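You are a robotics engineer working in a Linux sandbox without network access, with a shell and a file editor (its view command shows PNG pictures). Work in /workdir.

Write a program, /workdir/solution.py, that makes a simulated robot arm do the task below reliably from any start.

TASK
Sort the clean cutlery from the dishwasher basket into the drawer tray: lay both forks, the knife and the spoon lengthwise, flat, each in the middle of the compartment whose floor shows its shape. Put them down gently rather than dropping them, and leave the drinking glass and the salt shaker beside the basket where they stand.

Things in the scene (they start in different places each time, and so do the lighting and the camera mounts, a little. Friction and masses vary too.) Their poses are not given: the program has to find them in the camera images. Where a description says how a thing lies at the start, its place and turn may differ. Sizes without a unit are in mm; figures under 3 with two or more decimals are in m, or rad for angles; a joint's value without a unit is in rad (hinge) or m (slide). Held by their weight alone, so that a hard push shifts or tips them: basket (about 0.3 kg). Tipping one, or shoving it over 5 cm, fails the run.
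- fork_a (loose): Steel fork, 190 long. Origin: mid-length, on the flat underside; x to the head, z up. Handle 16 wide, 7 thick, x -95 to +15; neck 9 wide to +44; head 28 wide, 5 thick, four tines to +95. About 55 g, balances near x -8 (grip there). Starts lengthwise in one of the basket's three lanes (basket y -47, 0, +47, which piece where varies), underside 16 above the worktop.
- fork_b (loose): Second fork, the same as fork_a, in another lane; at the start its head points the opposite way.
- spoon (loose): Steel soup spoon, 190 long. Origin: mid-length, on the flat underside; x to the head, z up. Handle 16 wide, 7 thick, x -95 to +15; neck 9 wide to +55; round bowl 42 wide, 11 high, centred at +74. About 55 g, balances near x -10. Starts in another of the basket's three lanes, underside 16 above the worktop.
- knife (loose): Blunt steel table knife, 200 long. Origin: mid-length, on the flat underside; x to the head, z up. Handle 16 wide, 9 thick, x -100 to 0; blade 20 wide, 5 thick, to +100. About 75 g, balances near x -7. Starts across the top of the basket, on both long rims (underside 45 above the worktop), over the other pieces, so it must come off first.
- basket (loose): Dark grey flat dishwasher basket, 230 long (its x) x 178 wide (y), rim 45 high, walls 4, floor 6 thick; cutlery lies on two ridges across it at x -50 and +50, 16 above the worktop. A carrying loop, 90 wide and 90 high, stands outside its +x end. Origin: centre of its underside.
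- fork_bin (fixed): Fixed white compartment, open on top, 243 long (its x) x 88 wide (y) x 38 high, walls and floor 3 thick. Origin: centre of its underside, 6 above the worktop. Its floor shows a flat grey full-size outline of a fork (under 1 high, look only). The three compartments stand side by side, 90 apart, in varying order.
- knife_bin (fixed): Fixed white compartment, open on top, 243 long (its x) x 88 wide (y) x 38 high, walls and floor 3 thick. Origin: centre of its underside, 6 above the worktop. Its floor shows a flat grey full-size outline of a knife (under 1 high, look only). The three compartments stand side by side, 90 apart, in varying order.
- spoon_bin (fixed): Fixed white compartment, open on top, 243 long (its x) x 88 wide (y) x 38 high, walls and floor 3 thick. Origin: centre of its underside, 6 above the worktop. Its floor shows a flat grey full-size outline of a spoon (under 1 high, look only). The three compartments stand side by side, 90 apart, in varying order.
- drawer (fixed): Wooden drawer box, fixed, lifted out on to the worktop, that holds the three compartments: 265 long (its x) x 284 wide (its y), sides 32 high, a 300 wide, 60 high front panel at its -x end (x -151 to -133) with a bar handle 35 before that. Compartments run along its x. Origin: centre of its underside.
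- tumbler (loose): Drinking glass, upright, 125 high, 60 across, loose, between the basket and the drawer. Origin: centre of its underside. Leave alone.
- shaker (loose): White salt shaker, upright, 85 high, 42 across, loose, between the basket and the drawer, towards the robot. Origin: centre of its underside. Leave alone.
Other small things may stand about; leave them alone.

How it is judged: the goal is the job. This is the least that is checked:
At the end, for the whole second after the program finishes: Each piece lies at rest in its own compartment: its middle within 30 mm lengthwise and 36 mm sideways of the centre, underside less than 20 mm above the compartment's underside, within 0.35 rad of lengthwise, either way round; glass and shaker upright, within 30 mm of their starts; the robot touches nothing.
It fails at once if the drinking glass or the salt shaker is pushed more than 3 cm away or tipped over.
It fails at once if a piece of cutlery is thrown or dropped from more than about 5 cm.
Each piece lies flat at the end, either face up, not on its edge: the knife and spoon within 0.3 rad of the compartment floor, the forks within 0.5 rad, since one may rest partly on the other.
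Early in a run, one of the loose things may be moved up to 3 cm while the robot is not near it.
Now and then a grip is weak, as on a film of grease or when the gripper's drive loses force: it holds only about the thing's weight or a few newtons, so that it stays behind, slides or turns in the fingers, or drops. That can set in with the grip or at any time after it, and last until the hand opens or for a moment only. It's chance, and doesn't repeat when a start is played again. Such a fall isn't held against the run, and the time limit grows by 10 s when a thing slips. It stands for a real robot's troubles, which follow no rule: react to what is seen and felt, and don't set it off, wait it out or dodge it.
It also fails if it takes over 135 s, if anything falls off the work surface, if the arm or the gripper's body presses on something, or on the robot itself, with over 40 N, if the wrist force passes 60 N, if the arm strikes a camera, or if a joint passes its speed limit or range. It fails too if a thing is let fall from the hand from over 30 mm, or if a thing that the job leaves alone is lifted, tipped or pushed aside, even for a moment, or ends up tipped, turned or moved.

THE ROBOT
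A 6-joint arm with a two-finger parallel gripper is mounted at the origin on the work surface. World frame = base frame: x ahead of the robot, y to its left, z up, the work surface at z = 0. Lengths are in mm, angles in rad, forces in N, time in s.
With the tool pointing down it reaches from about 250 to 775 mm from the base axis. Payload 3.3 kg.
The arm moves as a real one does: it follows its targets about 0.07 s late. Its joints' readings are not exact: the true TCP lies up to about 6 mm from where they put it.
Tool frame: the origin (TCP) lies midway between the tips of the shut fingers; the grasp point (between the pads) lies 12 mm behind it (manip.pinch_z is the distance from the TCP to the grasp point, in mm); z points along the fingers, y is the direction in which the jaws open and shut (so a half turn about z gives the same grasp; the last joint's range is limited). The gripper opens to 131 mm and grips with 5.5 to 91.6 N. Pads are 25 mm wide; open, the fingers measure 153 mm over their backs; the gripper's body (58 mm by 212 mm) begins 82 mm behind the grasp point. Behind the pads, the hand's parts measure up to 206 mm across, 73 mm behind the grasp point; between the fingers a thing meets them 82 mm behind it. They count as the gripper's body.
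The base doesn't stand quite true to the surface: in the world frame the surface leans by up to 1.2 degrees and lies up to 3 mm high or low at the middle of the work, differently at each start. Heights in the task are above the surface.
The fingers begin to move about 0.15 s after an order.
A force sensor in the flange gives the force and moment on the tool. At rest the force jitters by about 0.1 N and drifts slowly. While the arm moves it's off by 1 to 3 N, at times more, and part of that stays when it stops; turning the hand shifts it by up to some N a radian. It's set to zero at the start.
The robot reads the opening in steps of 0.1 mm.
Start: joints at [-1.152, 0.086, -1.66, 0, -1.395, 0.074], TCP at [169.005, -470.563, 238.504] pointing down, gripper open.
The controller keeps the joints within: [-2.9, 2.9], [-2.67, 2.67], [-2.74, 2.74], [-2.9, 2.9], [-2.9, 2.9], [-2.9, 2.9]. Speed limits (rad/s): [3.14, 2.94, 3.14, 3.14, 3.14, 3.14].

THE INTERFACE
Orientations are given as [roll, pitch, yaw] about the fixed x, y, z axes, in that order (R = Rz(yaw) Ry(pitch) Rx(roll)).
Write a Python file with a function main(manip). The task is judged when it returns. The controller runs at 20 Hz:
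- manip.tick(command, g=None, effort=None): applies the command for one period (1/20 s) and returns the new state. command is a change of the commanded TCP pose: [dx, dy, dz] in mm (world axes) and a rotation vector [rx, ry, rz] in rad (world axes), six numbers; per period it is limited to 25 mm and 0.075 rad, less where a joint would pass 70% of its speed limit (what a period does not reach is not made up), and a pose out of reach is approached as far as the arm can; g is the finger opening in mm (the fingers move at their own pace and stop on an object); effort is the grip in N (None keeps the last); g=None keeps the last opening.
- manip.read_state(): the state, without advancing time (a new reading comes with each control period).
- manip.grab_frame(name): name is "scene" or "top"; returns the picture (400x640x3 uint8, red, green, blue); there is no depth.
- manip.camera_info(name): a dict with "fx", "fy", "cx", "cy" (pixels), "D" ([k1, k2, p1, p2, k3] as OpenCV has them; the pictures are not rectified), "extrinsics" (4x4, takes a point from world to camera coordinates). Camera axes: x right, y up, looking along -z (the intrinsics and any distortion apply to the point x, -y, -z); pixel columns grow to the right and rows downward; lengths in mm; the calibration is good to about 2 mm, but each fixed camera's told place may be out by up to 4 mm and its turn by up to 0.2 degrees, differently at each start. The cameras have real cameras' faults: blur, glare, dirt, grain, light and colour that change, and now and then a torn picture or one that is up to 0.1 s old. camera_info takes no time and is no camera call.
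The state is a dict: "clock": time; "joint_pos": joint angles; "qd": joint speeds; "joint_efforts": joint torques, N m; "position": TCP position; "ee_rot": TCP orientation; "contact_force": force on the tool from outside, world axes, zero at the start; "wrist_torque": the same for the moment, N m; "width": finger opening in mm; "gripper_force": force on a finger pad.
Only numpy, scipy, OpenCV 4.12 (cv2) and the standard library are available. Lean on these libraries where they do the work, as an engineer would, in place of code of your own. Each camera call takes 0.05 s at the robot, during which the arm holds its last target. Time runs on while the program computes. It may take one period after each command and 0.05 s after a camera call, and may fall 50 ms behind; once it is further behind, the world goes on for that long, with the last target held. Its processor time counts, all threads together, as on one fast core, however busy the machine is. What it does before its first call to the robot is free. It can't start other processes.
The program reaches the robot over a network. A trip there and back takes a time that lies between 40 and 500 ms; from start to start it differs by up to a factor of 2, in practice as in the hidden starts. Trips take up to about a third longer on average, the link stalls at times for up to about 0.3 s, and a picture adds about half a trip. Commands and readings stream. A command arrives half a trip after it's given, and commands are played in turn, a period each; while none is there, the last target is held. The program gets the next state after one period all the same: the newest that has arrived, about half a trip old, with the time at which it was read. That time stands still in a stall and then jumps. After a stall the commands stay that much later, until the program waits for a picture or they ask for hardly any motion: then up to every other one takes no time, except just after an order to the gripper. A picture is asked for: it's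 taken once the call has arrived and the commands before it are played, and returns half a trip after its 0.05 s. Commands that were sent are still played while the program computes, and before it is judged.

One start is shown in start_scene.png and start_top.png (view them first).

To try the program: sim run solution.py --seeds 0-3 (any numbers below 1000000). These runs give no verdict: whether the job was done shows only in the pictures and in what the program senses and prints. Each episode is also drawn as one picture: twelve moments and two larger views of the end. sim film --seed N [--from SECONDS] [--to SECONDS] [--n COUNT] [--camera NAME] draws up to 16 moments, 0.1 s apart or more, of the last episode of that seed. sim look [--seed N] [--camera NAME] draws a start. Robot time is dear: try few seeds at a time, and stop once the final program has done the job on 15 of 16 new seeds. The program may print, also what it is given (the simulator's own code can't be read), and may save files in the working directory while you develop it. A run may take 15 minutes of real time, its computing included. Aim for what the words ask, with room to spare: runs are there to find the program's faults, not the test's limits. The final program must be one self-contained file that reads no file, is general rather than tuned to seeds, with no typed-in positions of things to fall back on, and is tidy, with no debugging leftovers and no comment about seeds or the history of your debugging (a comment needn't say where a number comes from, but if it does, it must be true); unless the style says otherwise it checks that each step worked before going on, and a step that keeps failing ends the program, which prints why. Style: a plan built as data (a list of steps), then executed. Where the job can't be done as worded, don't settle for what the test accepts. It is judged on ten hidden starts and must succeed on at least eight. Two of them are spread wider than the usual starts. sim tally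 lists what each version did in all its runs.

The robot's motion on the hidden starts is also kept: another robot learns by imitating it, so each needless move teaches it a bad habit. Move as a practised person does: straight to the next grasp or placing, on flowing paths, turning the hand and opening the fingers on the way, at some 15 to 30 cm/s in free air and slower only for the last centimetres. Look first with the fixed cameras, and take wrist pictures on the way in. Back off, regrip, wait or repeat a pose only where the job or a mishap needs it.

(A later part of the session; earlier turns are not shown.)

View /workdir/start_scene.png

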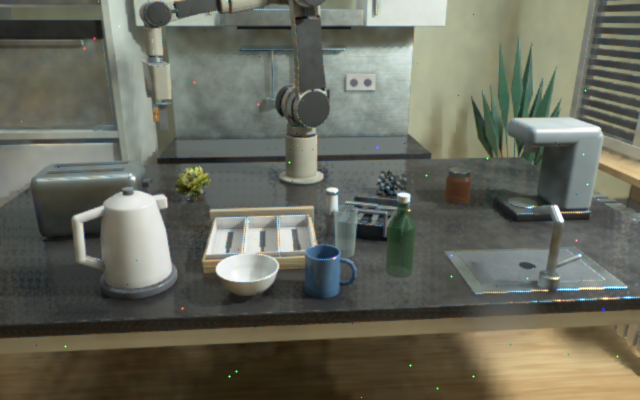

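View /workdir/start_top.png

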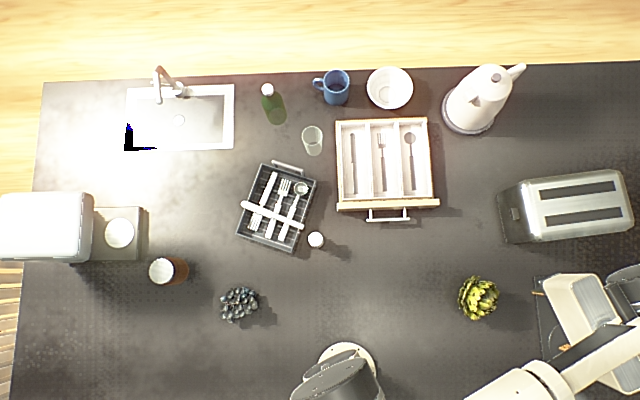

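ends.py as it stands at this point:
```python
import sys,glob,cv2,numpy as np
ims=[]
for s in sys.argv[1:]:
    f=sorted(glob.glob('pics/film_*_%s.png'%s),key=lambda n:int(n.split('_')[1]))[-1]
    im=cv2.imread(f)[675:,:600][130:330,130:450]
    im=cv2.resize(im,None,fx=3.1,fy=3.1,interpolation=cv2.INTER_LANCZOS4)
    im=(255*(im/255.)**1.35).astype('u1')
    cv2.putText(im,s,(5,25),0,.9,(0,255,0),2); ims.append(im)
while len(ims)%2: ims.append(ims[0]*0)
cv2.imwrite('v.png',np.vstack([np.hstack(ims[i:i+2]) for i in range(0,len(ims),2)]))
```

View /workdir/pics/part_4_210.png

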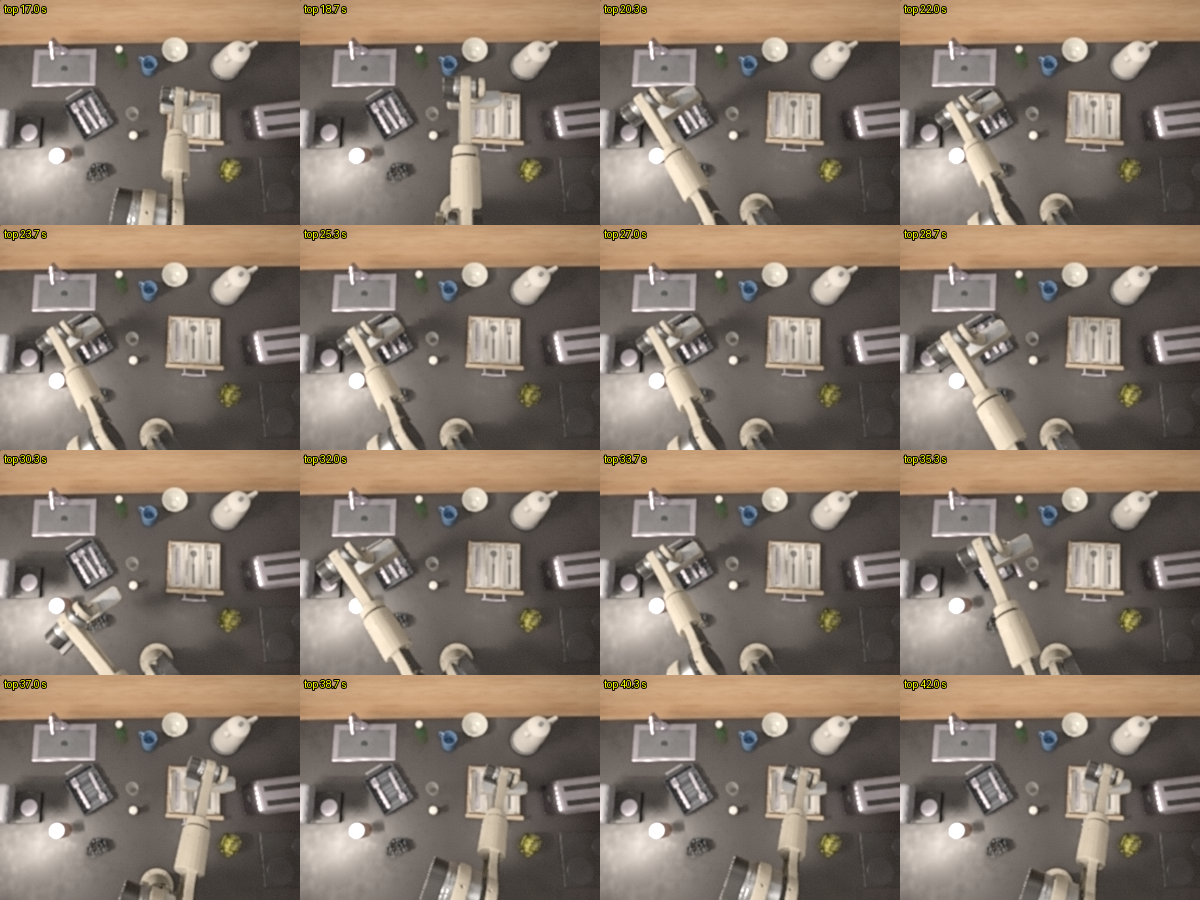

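```bash
cd /workdir && cat > ends.py <<'E'
import sys,glob,cv2,numpy as np,subprocess
def film(s,a,b,n):
    f=subprocess.run(f'sim film --seed {s} --from {a} --to {b} --n {n} --camera top',shell=True,capture_output=True,text=True).stdout.split()[-1]
    im=cv2.imread(f); return [im[450*(i//2):450*(i//2+1),600*(i%2):600*(i%2+1)] for i in range(n)]
ims=[]
for a in sys.argv[1:]:
    s,T=a.split(':'); T=float(T)
    first=film(s,0,.2,1)[0]; fr=film(s,T-13,T-7,4)
    mid=min(fr,key=lambda f:cv2.absdiff(f,first)[140:310,270:450].mean())
    f=sorted(glob.glob('pics/film_*_%s.png'%s),key=lambda n:int(n.split('_')[1]))[-1]
    end=cv2.imread(f)[675:,:600]
    g=mid.min(2).astype('f4'); g[:130]=0; g[320:]=0; g[:,:240]=0; g[:,480:]=0
    _,_,_,(cx,cy)=cv2.minMaxLoc(cv2.blur(g,(95,95)))
    row=[]
    for im in (first,mid,end):
        c=cv2.resize(im[cy-60:cy+60,cx-62:cx+62],None,fx=2.65,fy=2.65,interpolation=cv2.INTER_LANCZOS4)
        hi=np.percentile(c,99); row.append((255*np.clip(c/hi,0,1)**1.7).astype('u1'))
    row=np.hstack(row); cv2.putText(row,s,(5,22),0,.8,(0,255,0),2); ims.append(row)
while len(ims)%2: ims.append(ims[0]*0)
cv2.imwrite('v.png',np.vstack([np.hstack(ims[i:i+2]) for i in range(0,len(ims),2)]))
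E
python3 ends.py 202:55.4 203:51.3 204:49.6 205:55.4 206:48.6 207:58.8 209:57.9 210:67.4 211:52.3 200:50.1
```

View /workdir/v.png

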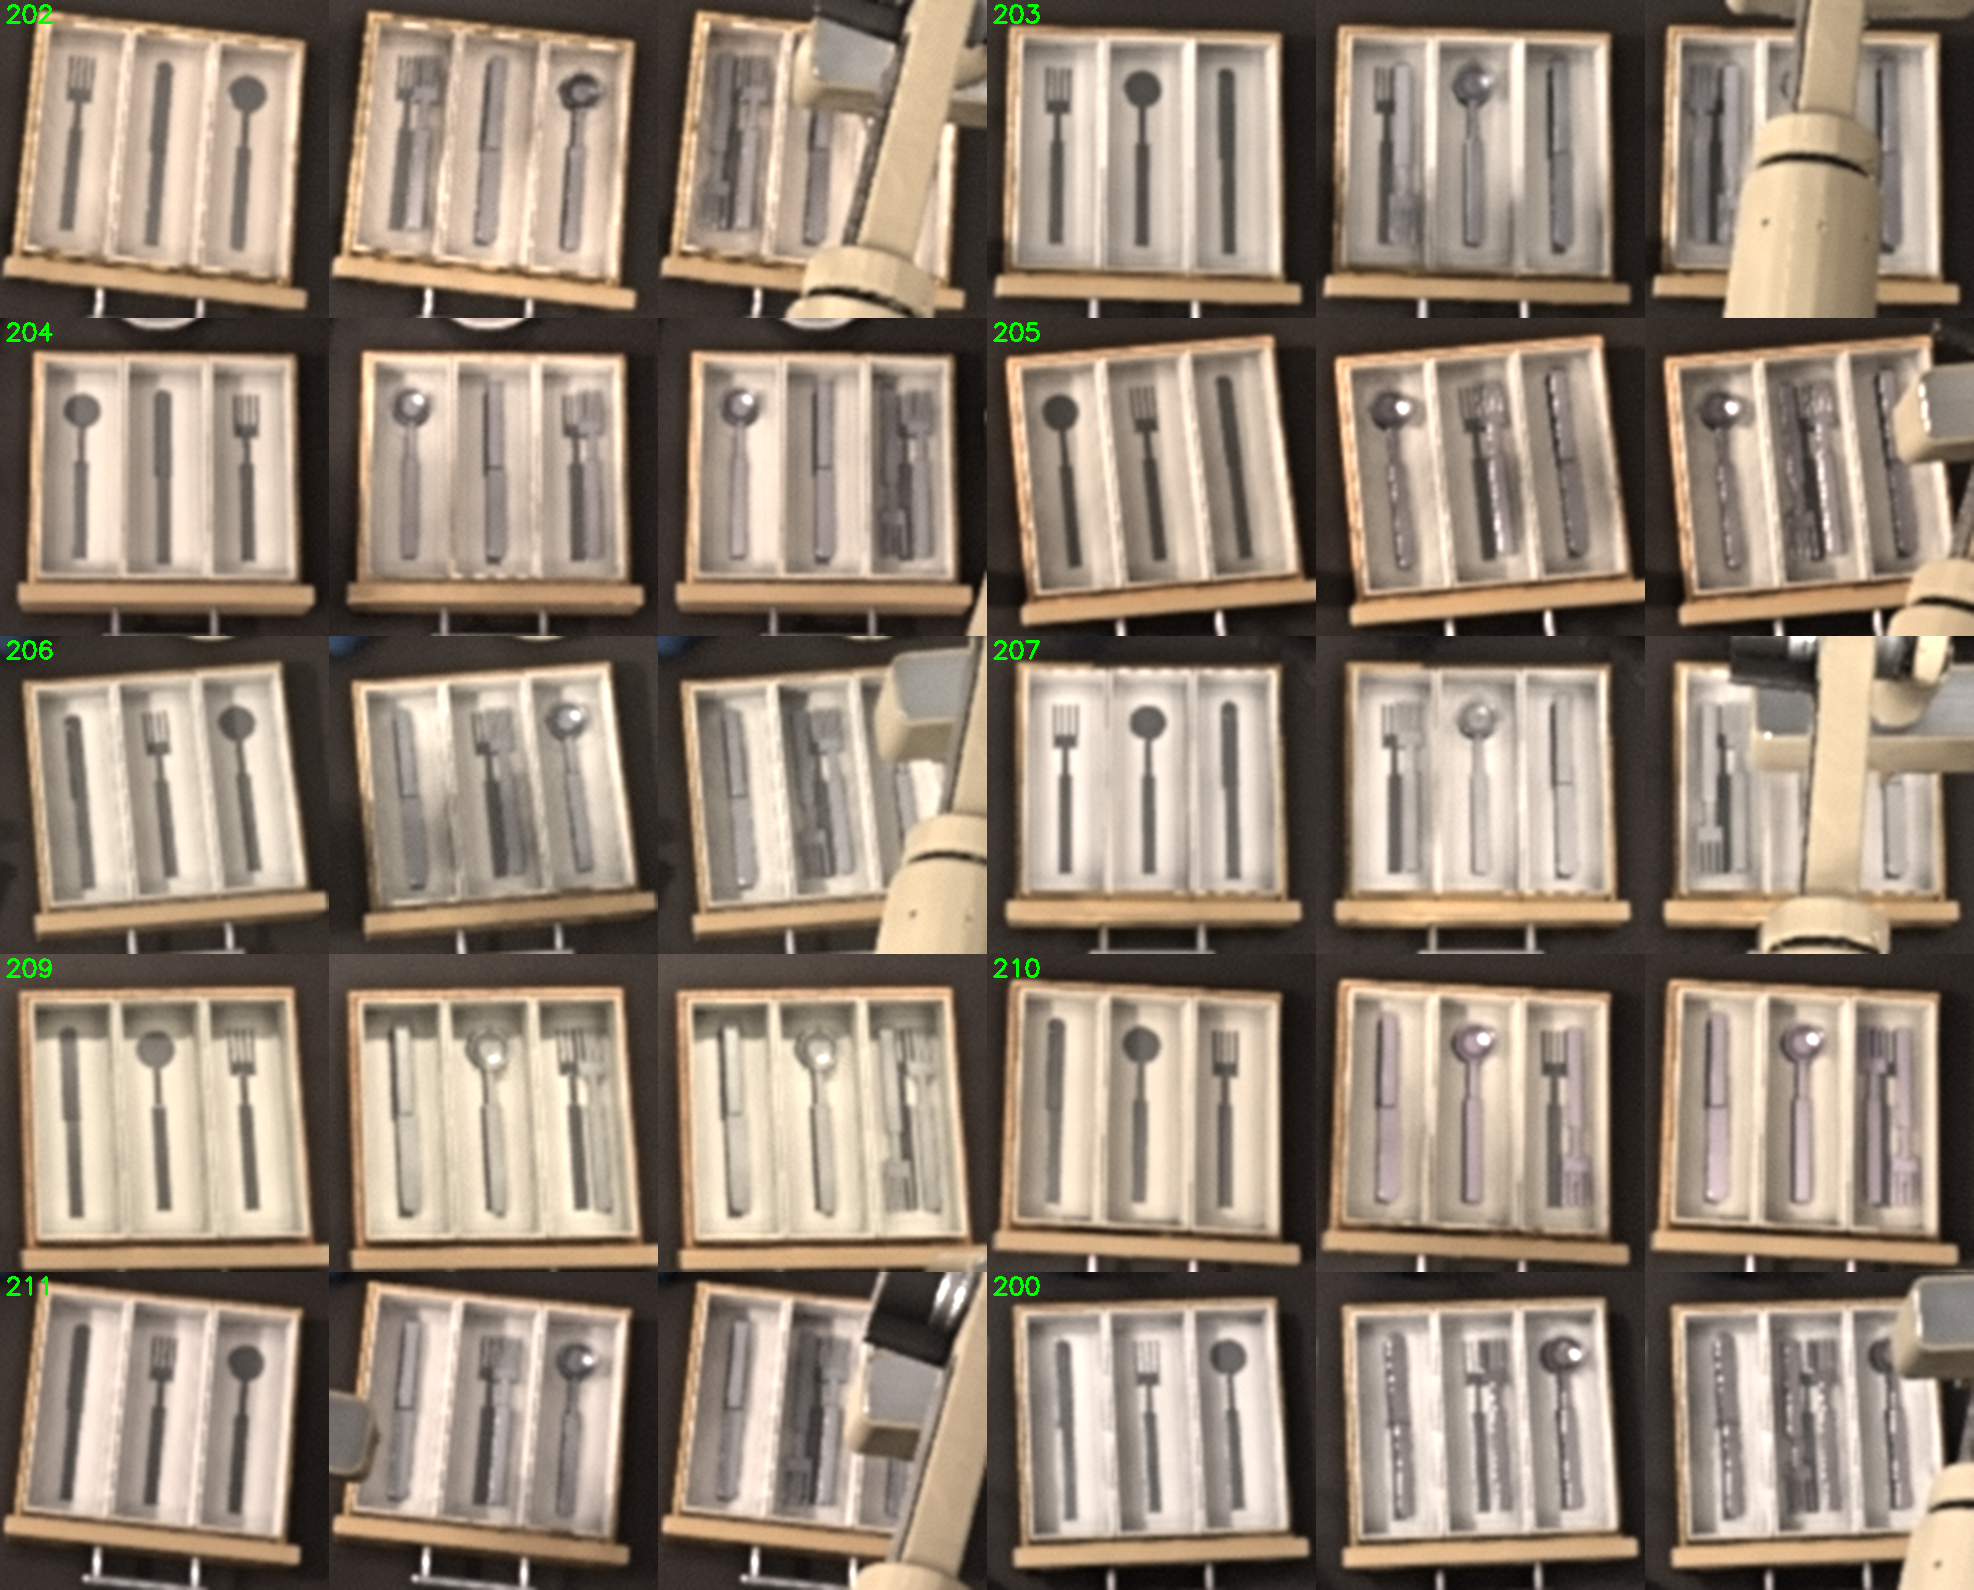

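```bash
cd /workdir && md5sum solution.py; sim run solution.py --seeds 208-208 | grep -v drawn; sim run solution.py --seeds 300-303 | grep -v drawn
```

```text
c2c6609e461d835235ea86db51dab087  solution.py
seed 208: ran (60.07 s, 1.32 s of it while the program computed)
  peaks (forces smoothed over 0.04 s; joint_speed as a share of its limit): {'wrist_N': 22.07, 'joint_speed': 0.44}
  printed:
    All four pieces are in the drawer.
1 run
seed 300: ran (66.88 s, 2.24 s of it while the program computed)
  peaks (forces smoothed over 0.04 s; joint_speed as a share of its limit): {'wrist_N': 23.2, 'joint_speed': 0.53}
  printed:
    place fork: it slipped from the fingers; trying again
    All four pieces are in the drawer.
seed 301: ran (56.54 s, 1.68 s of it while the program computed)
  peaks (forces smoothed over 0.04 s; joint_speed as a share of its limit): {'wrist_N': 18.1, 'joint_speed': 0.54}
  printed:
    All four pieces are in the drawer.
seed 302: ran (55.73 s, 1.38 s of it while the program computed)
  peaks (forces smoothed over 0.04 s; joint_speed as a share of its limit): {'wrist_N': 20.59, 'joint_speed': 0.42}
  printed:
    All four pieces are in the drawer.
seed 303: ran (57.95 s, 1.38 s of it while the program computed)
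  peaks (forces smoothed over 0.04 s; joint_speed as a share of its limit): {'wrist_N': 22.93, 'joint_speed': 0.52}
  printed:
    All four pieces are in the drawer.
4 run
```

```bash
cd /workdir && sim run solution.py --seeds 304-307 | grep -v drawn; sim tally | tail -1
```

```text
seed 304: ran (55.78 s, 1.57 s of it while the program computed)
  peaks (forces smoothed over 0.04 s; joint_speed as a share of its limit): {'wrist_N': 19.31, 'joint_speed': 0.56}
  printed:
    All four pieces are in the drawer.
seed 305: ran (52.08 s, 1.16 s of it while the program computed)
  peaks (forces smoothed over 0.04 s; joint_speed as a share of its limit): {'wrist_N': 19.98, 'joint_speed': 0.5}
  printed:
    All four pieces are in the drawer.
seed 306: ran (65.32 s, 2.08 s of it while the program computed)
  peaks (forces smoothed over 0.04 s; joint_speed as a share of its limit): {'wrist_N': 18.97, 'joint_speed': 0.57}
  printed:
    place spoon: it slipped from the fingers; trying again
    All four pieces are in the drawer.
seed 307: ran (54.94 s, 1.22 s of it while the program computed)
  peaks (forces smoothed over 0.04 s; joint_speed as a share of its limit): {'wrist_N': 18.69, 'joint_speed': 0.46}
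  printed:
    All four pieces are in the drawer.
4 run
version 13, solution.py as it stands: 9 runs, on seeds 208,300-307; peak wrist force 23 N, highest fall 2 mm, largest shift of a thing to be left alone 1 mm
```

```bash
cd /workdir && python3 ends.py 300:66.9 301:56.5 302:55.7 303:58 304:55.8 305:52.1 306:65.3 307:54.9 208:60
```

View /workdir/v.png

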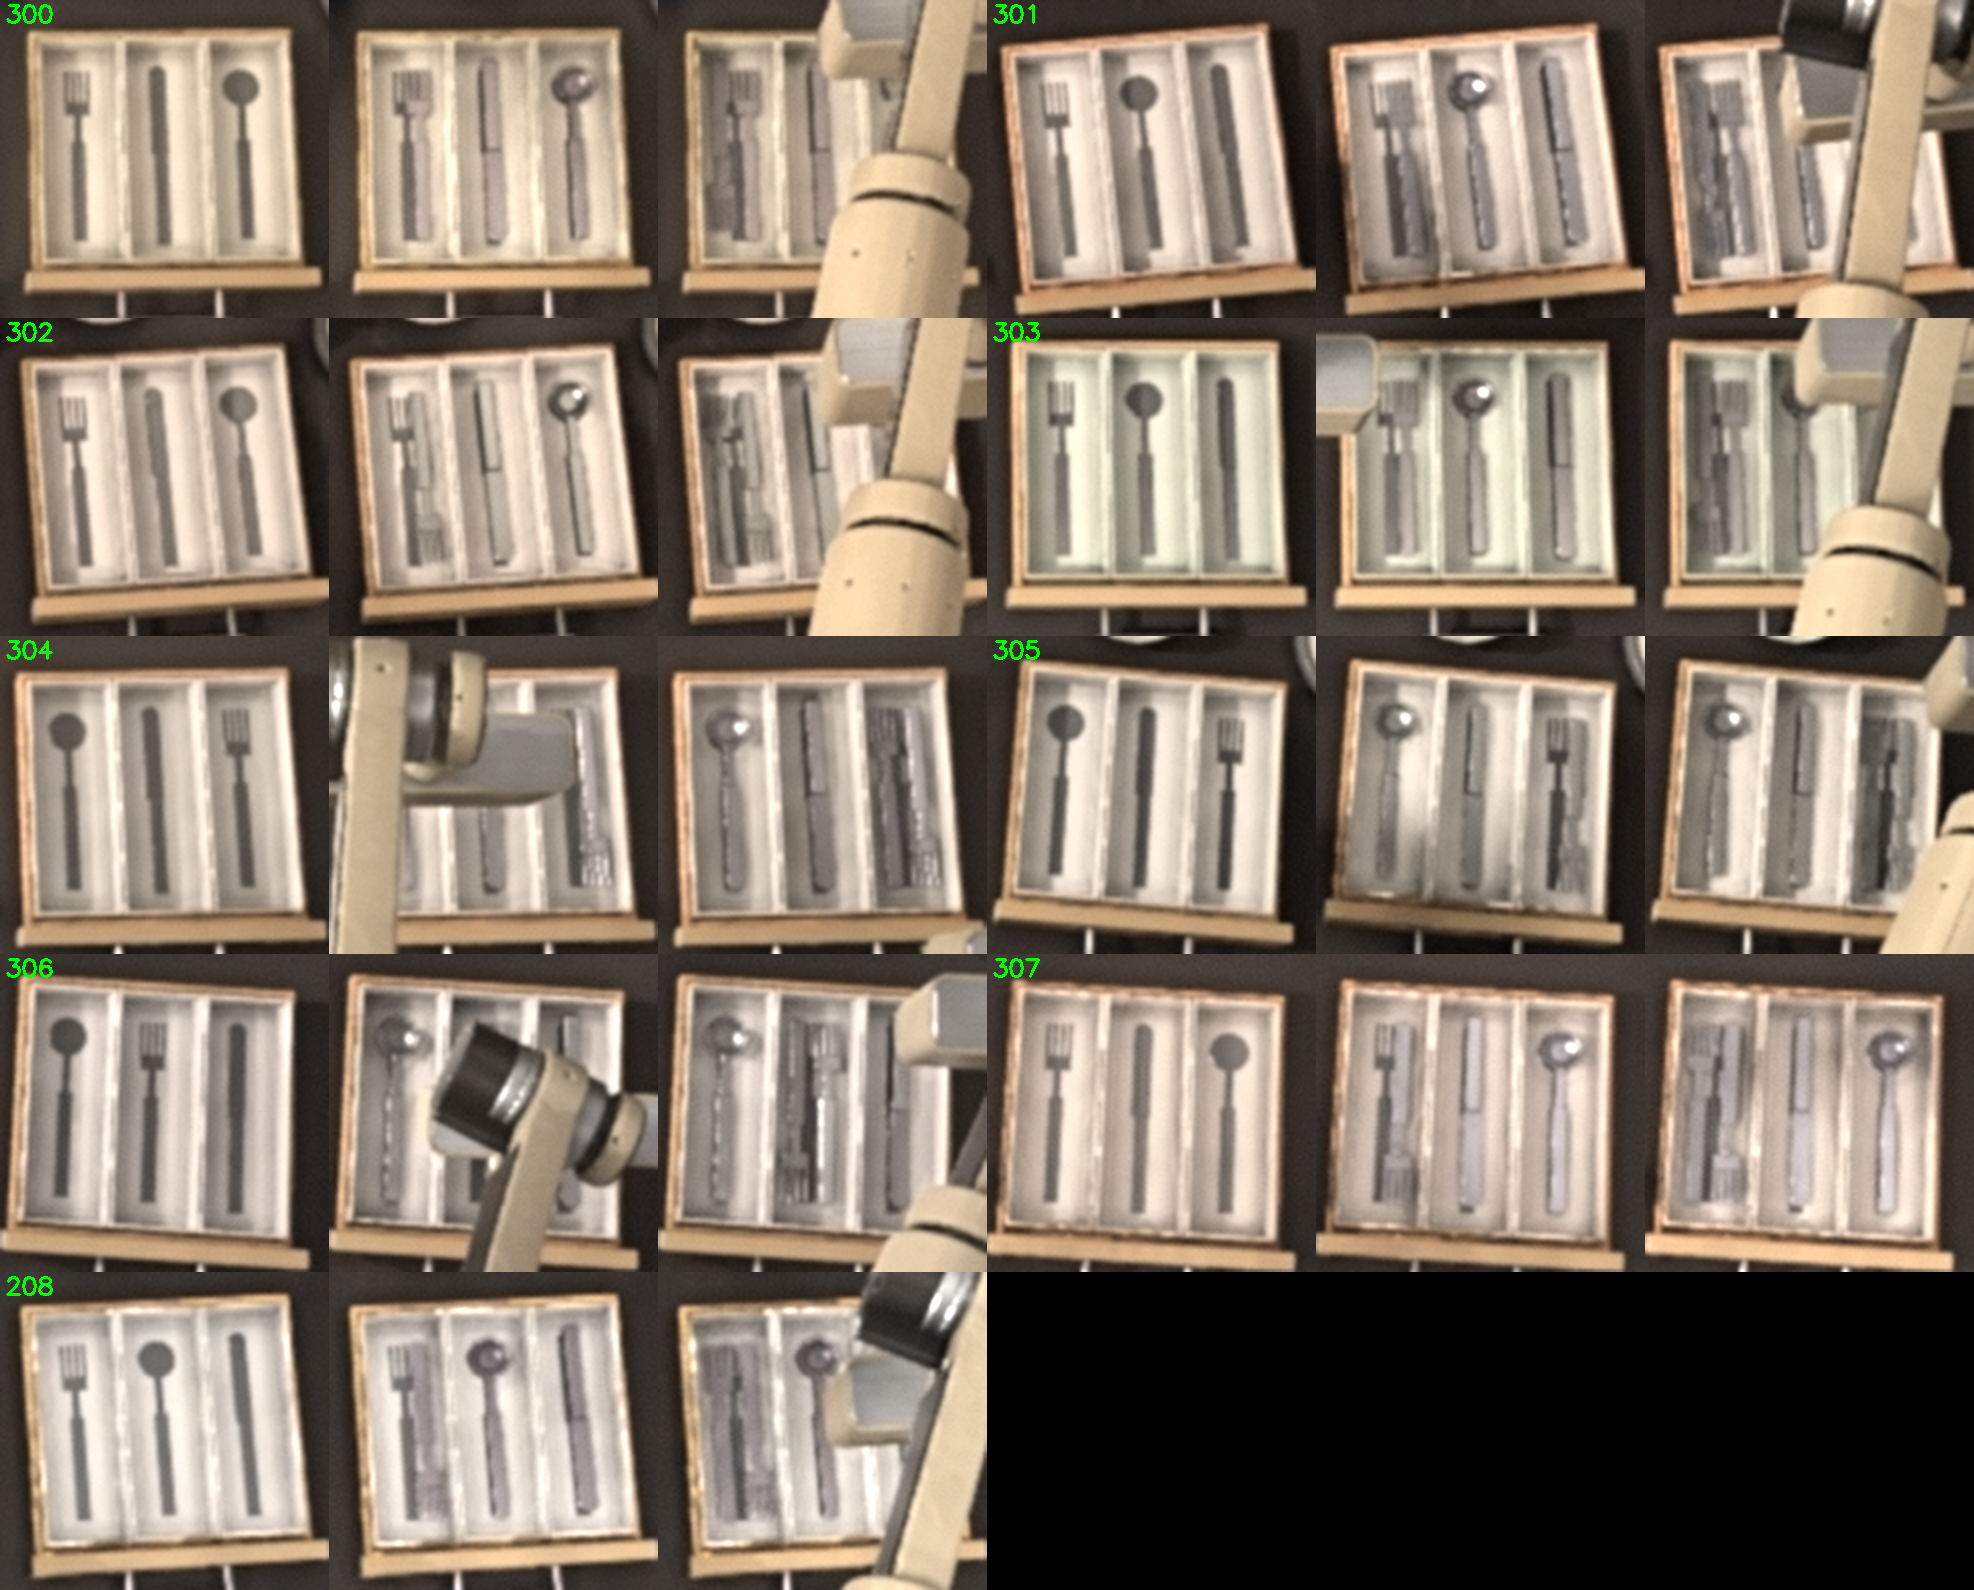

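```bash
cd /workdir && sim run solution.py --seeds 308-311 | grep -v drawn; sim tally | tail -1
```

```text
seed 308: ran (49.31 s, 1.43 s of it while the program computed)
  peaks (forces smoothed over 0.04 s; joint_speed as a share of its limit): {'wrist_N': 26.68, 'joint_speed': 0.65}
  printed:
    All four pieces are in the drawer.
seed 309: ran (55.48 s, 1.45 s of it while the program computed)
  peaks (forces smoothed over 0.04 s; joint_speed as a share of its limit): {'wrist_N': 21.7, 'joint_speed': 0.7}
  printed:
    All four pieces are in the drawer.
seed 310: ran (35.73 s, 4.42 s of it while the program computed)
  peaks (forces smoothed over 0.04 s; joint_speed as a share of its limit): {'wrist_N': 29.38, 'joint_speed': 0.37}
  printed:
    place knife: it slipped from the fingers; trying again
    place knife: it slipped from the fingers; trying again
    place knife: it slipped from the fingers; trying again
    place knife: it slipped from the fingers; trying again
    Stopped: pick knife: the fingers did not shut on its handle
seed 311: ran (47.91 s, 1.14 s of it while the program computed)
  peaks (forces smoothed over 0.04 s; joint_speed as a share of its limit): {'wrist_N': 31.7, 'joint_speed': 0.5}
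  printed:
    All four pieces are in the drawer.
4 run
version 13, solution.py as it stands: 13 runs, on seeds 208,300-311; peak wrist force 32 N, highest fall 2 mm, largest shift of a thing to be left alone 1 mm
```

```bash
cd /workdir && sim film --seed 310 --from 4 --to 35 --n 16 --camera top;  sim film --seed 310 --from 6 --to 13 --n 8 --camera scene
```

```text
picture: /workdir/pics/part_44_310.png
picture: /workdir/pics/part_45_310.png
```

View /workdir/pics/part_44_310.png

View /workdir/pics/part_45_310.png

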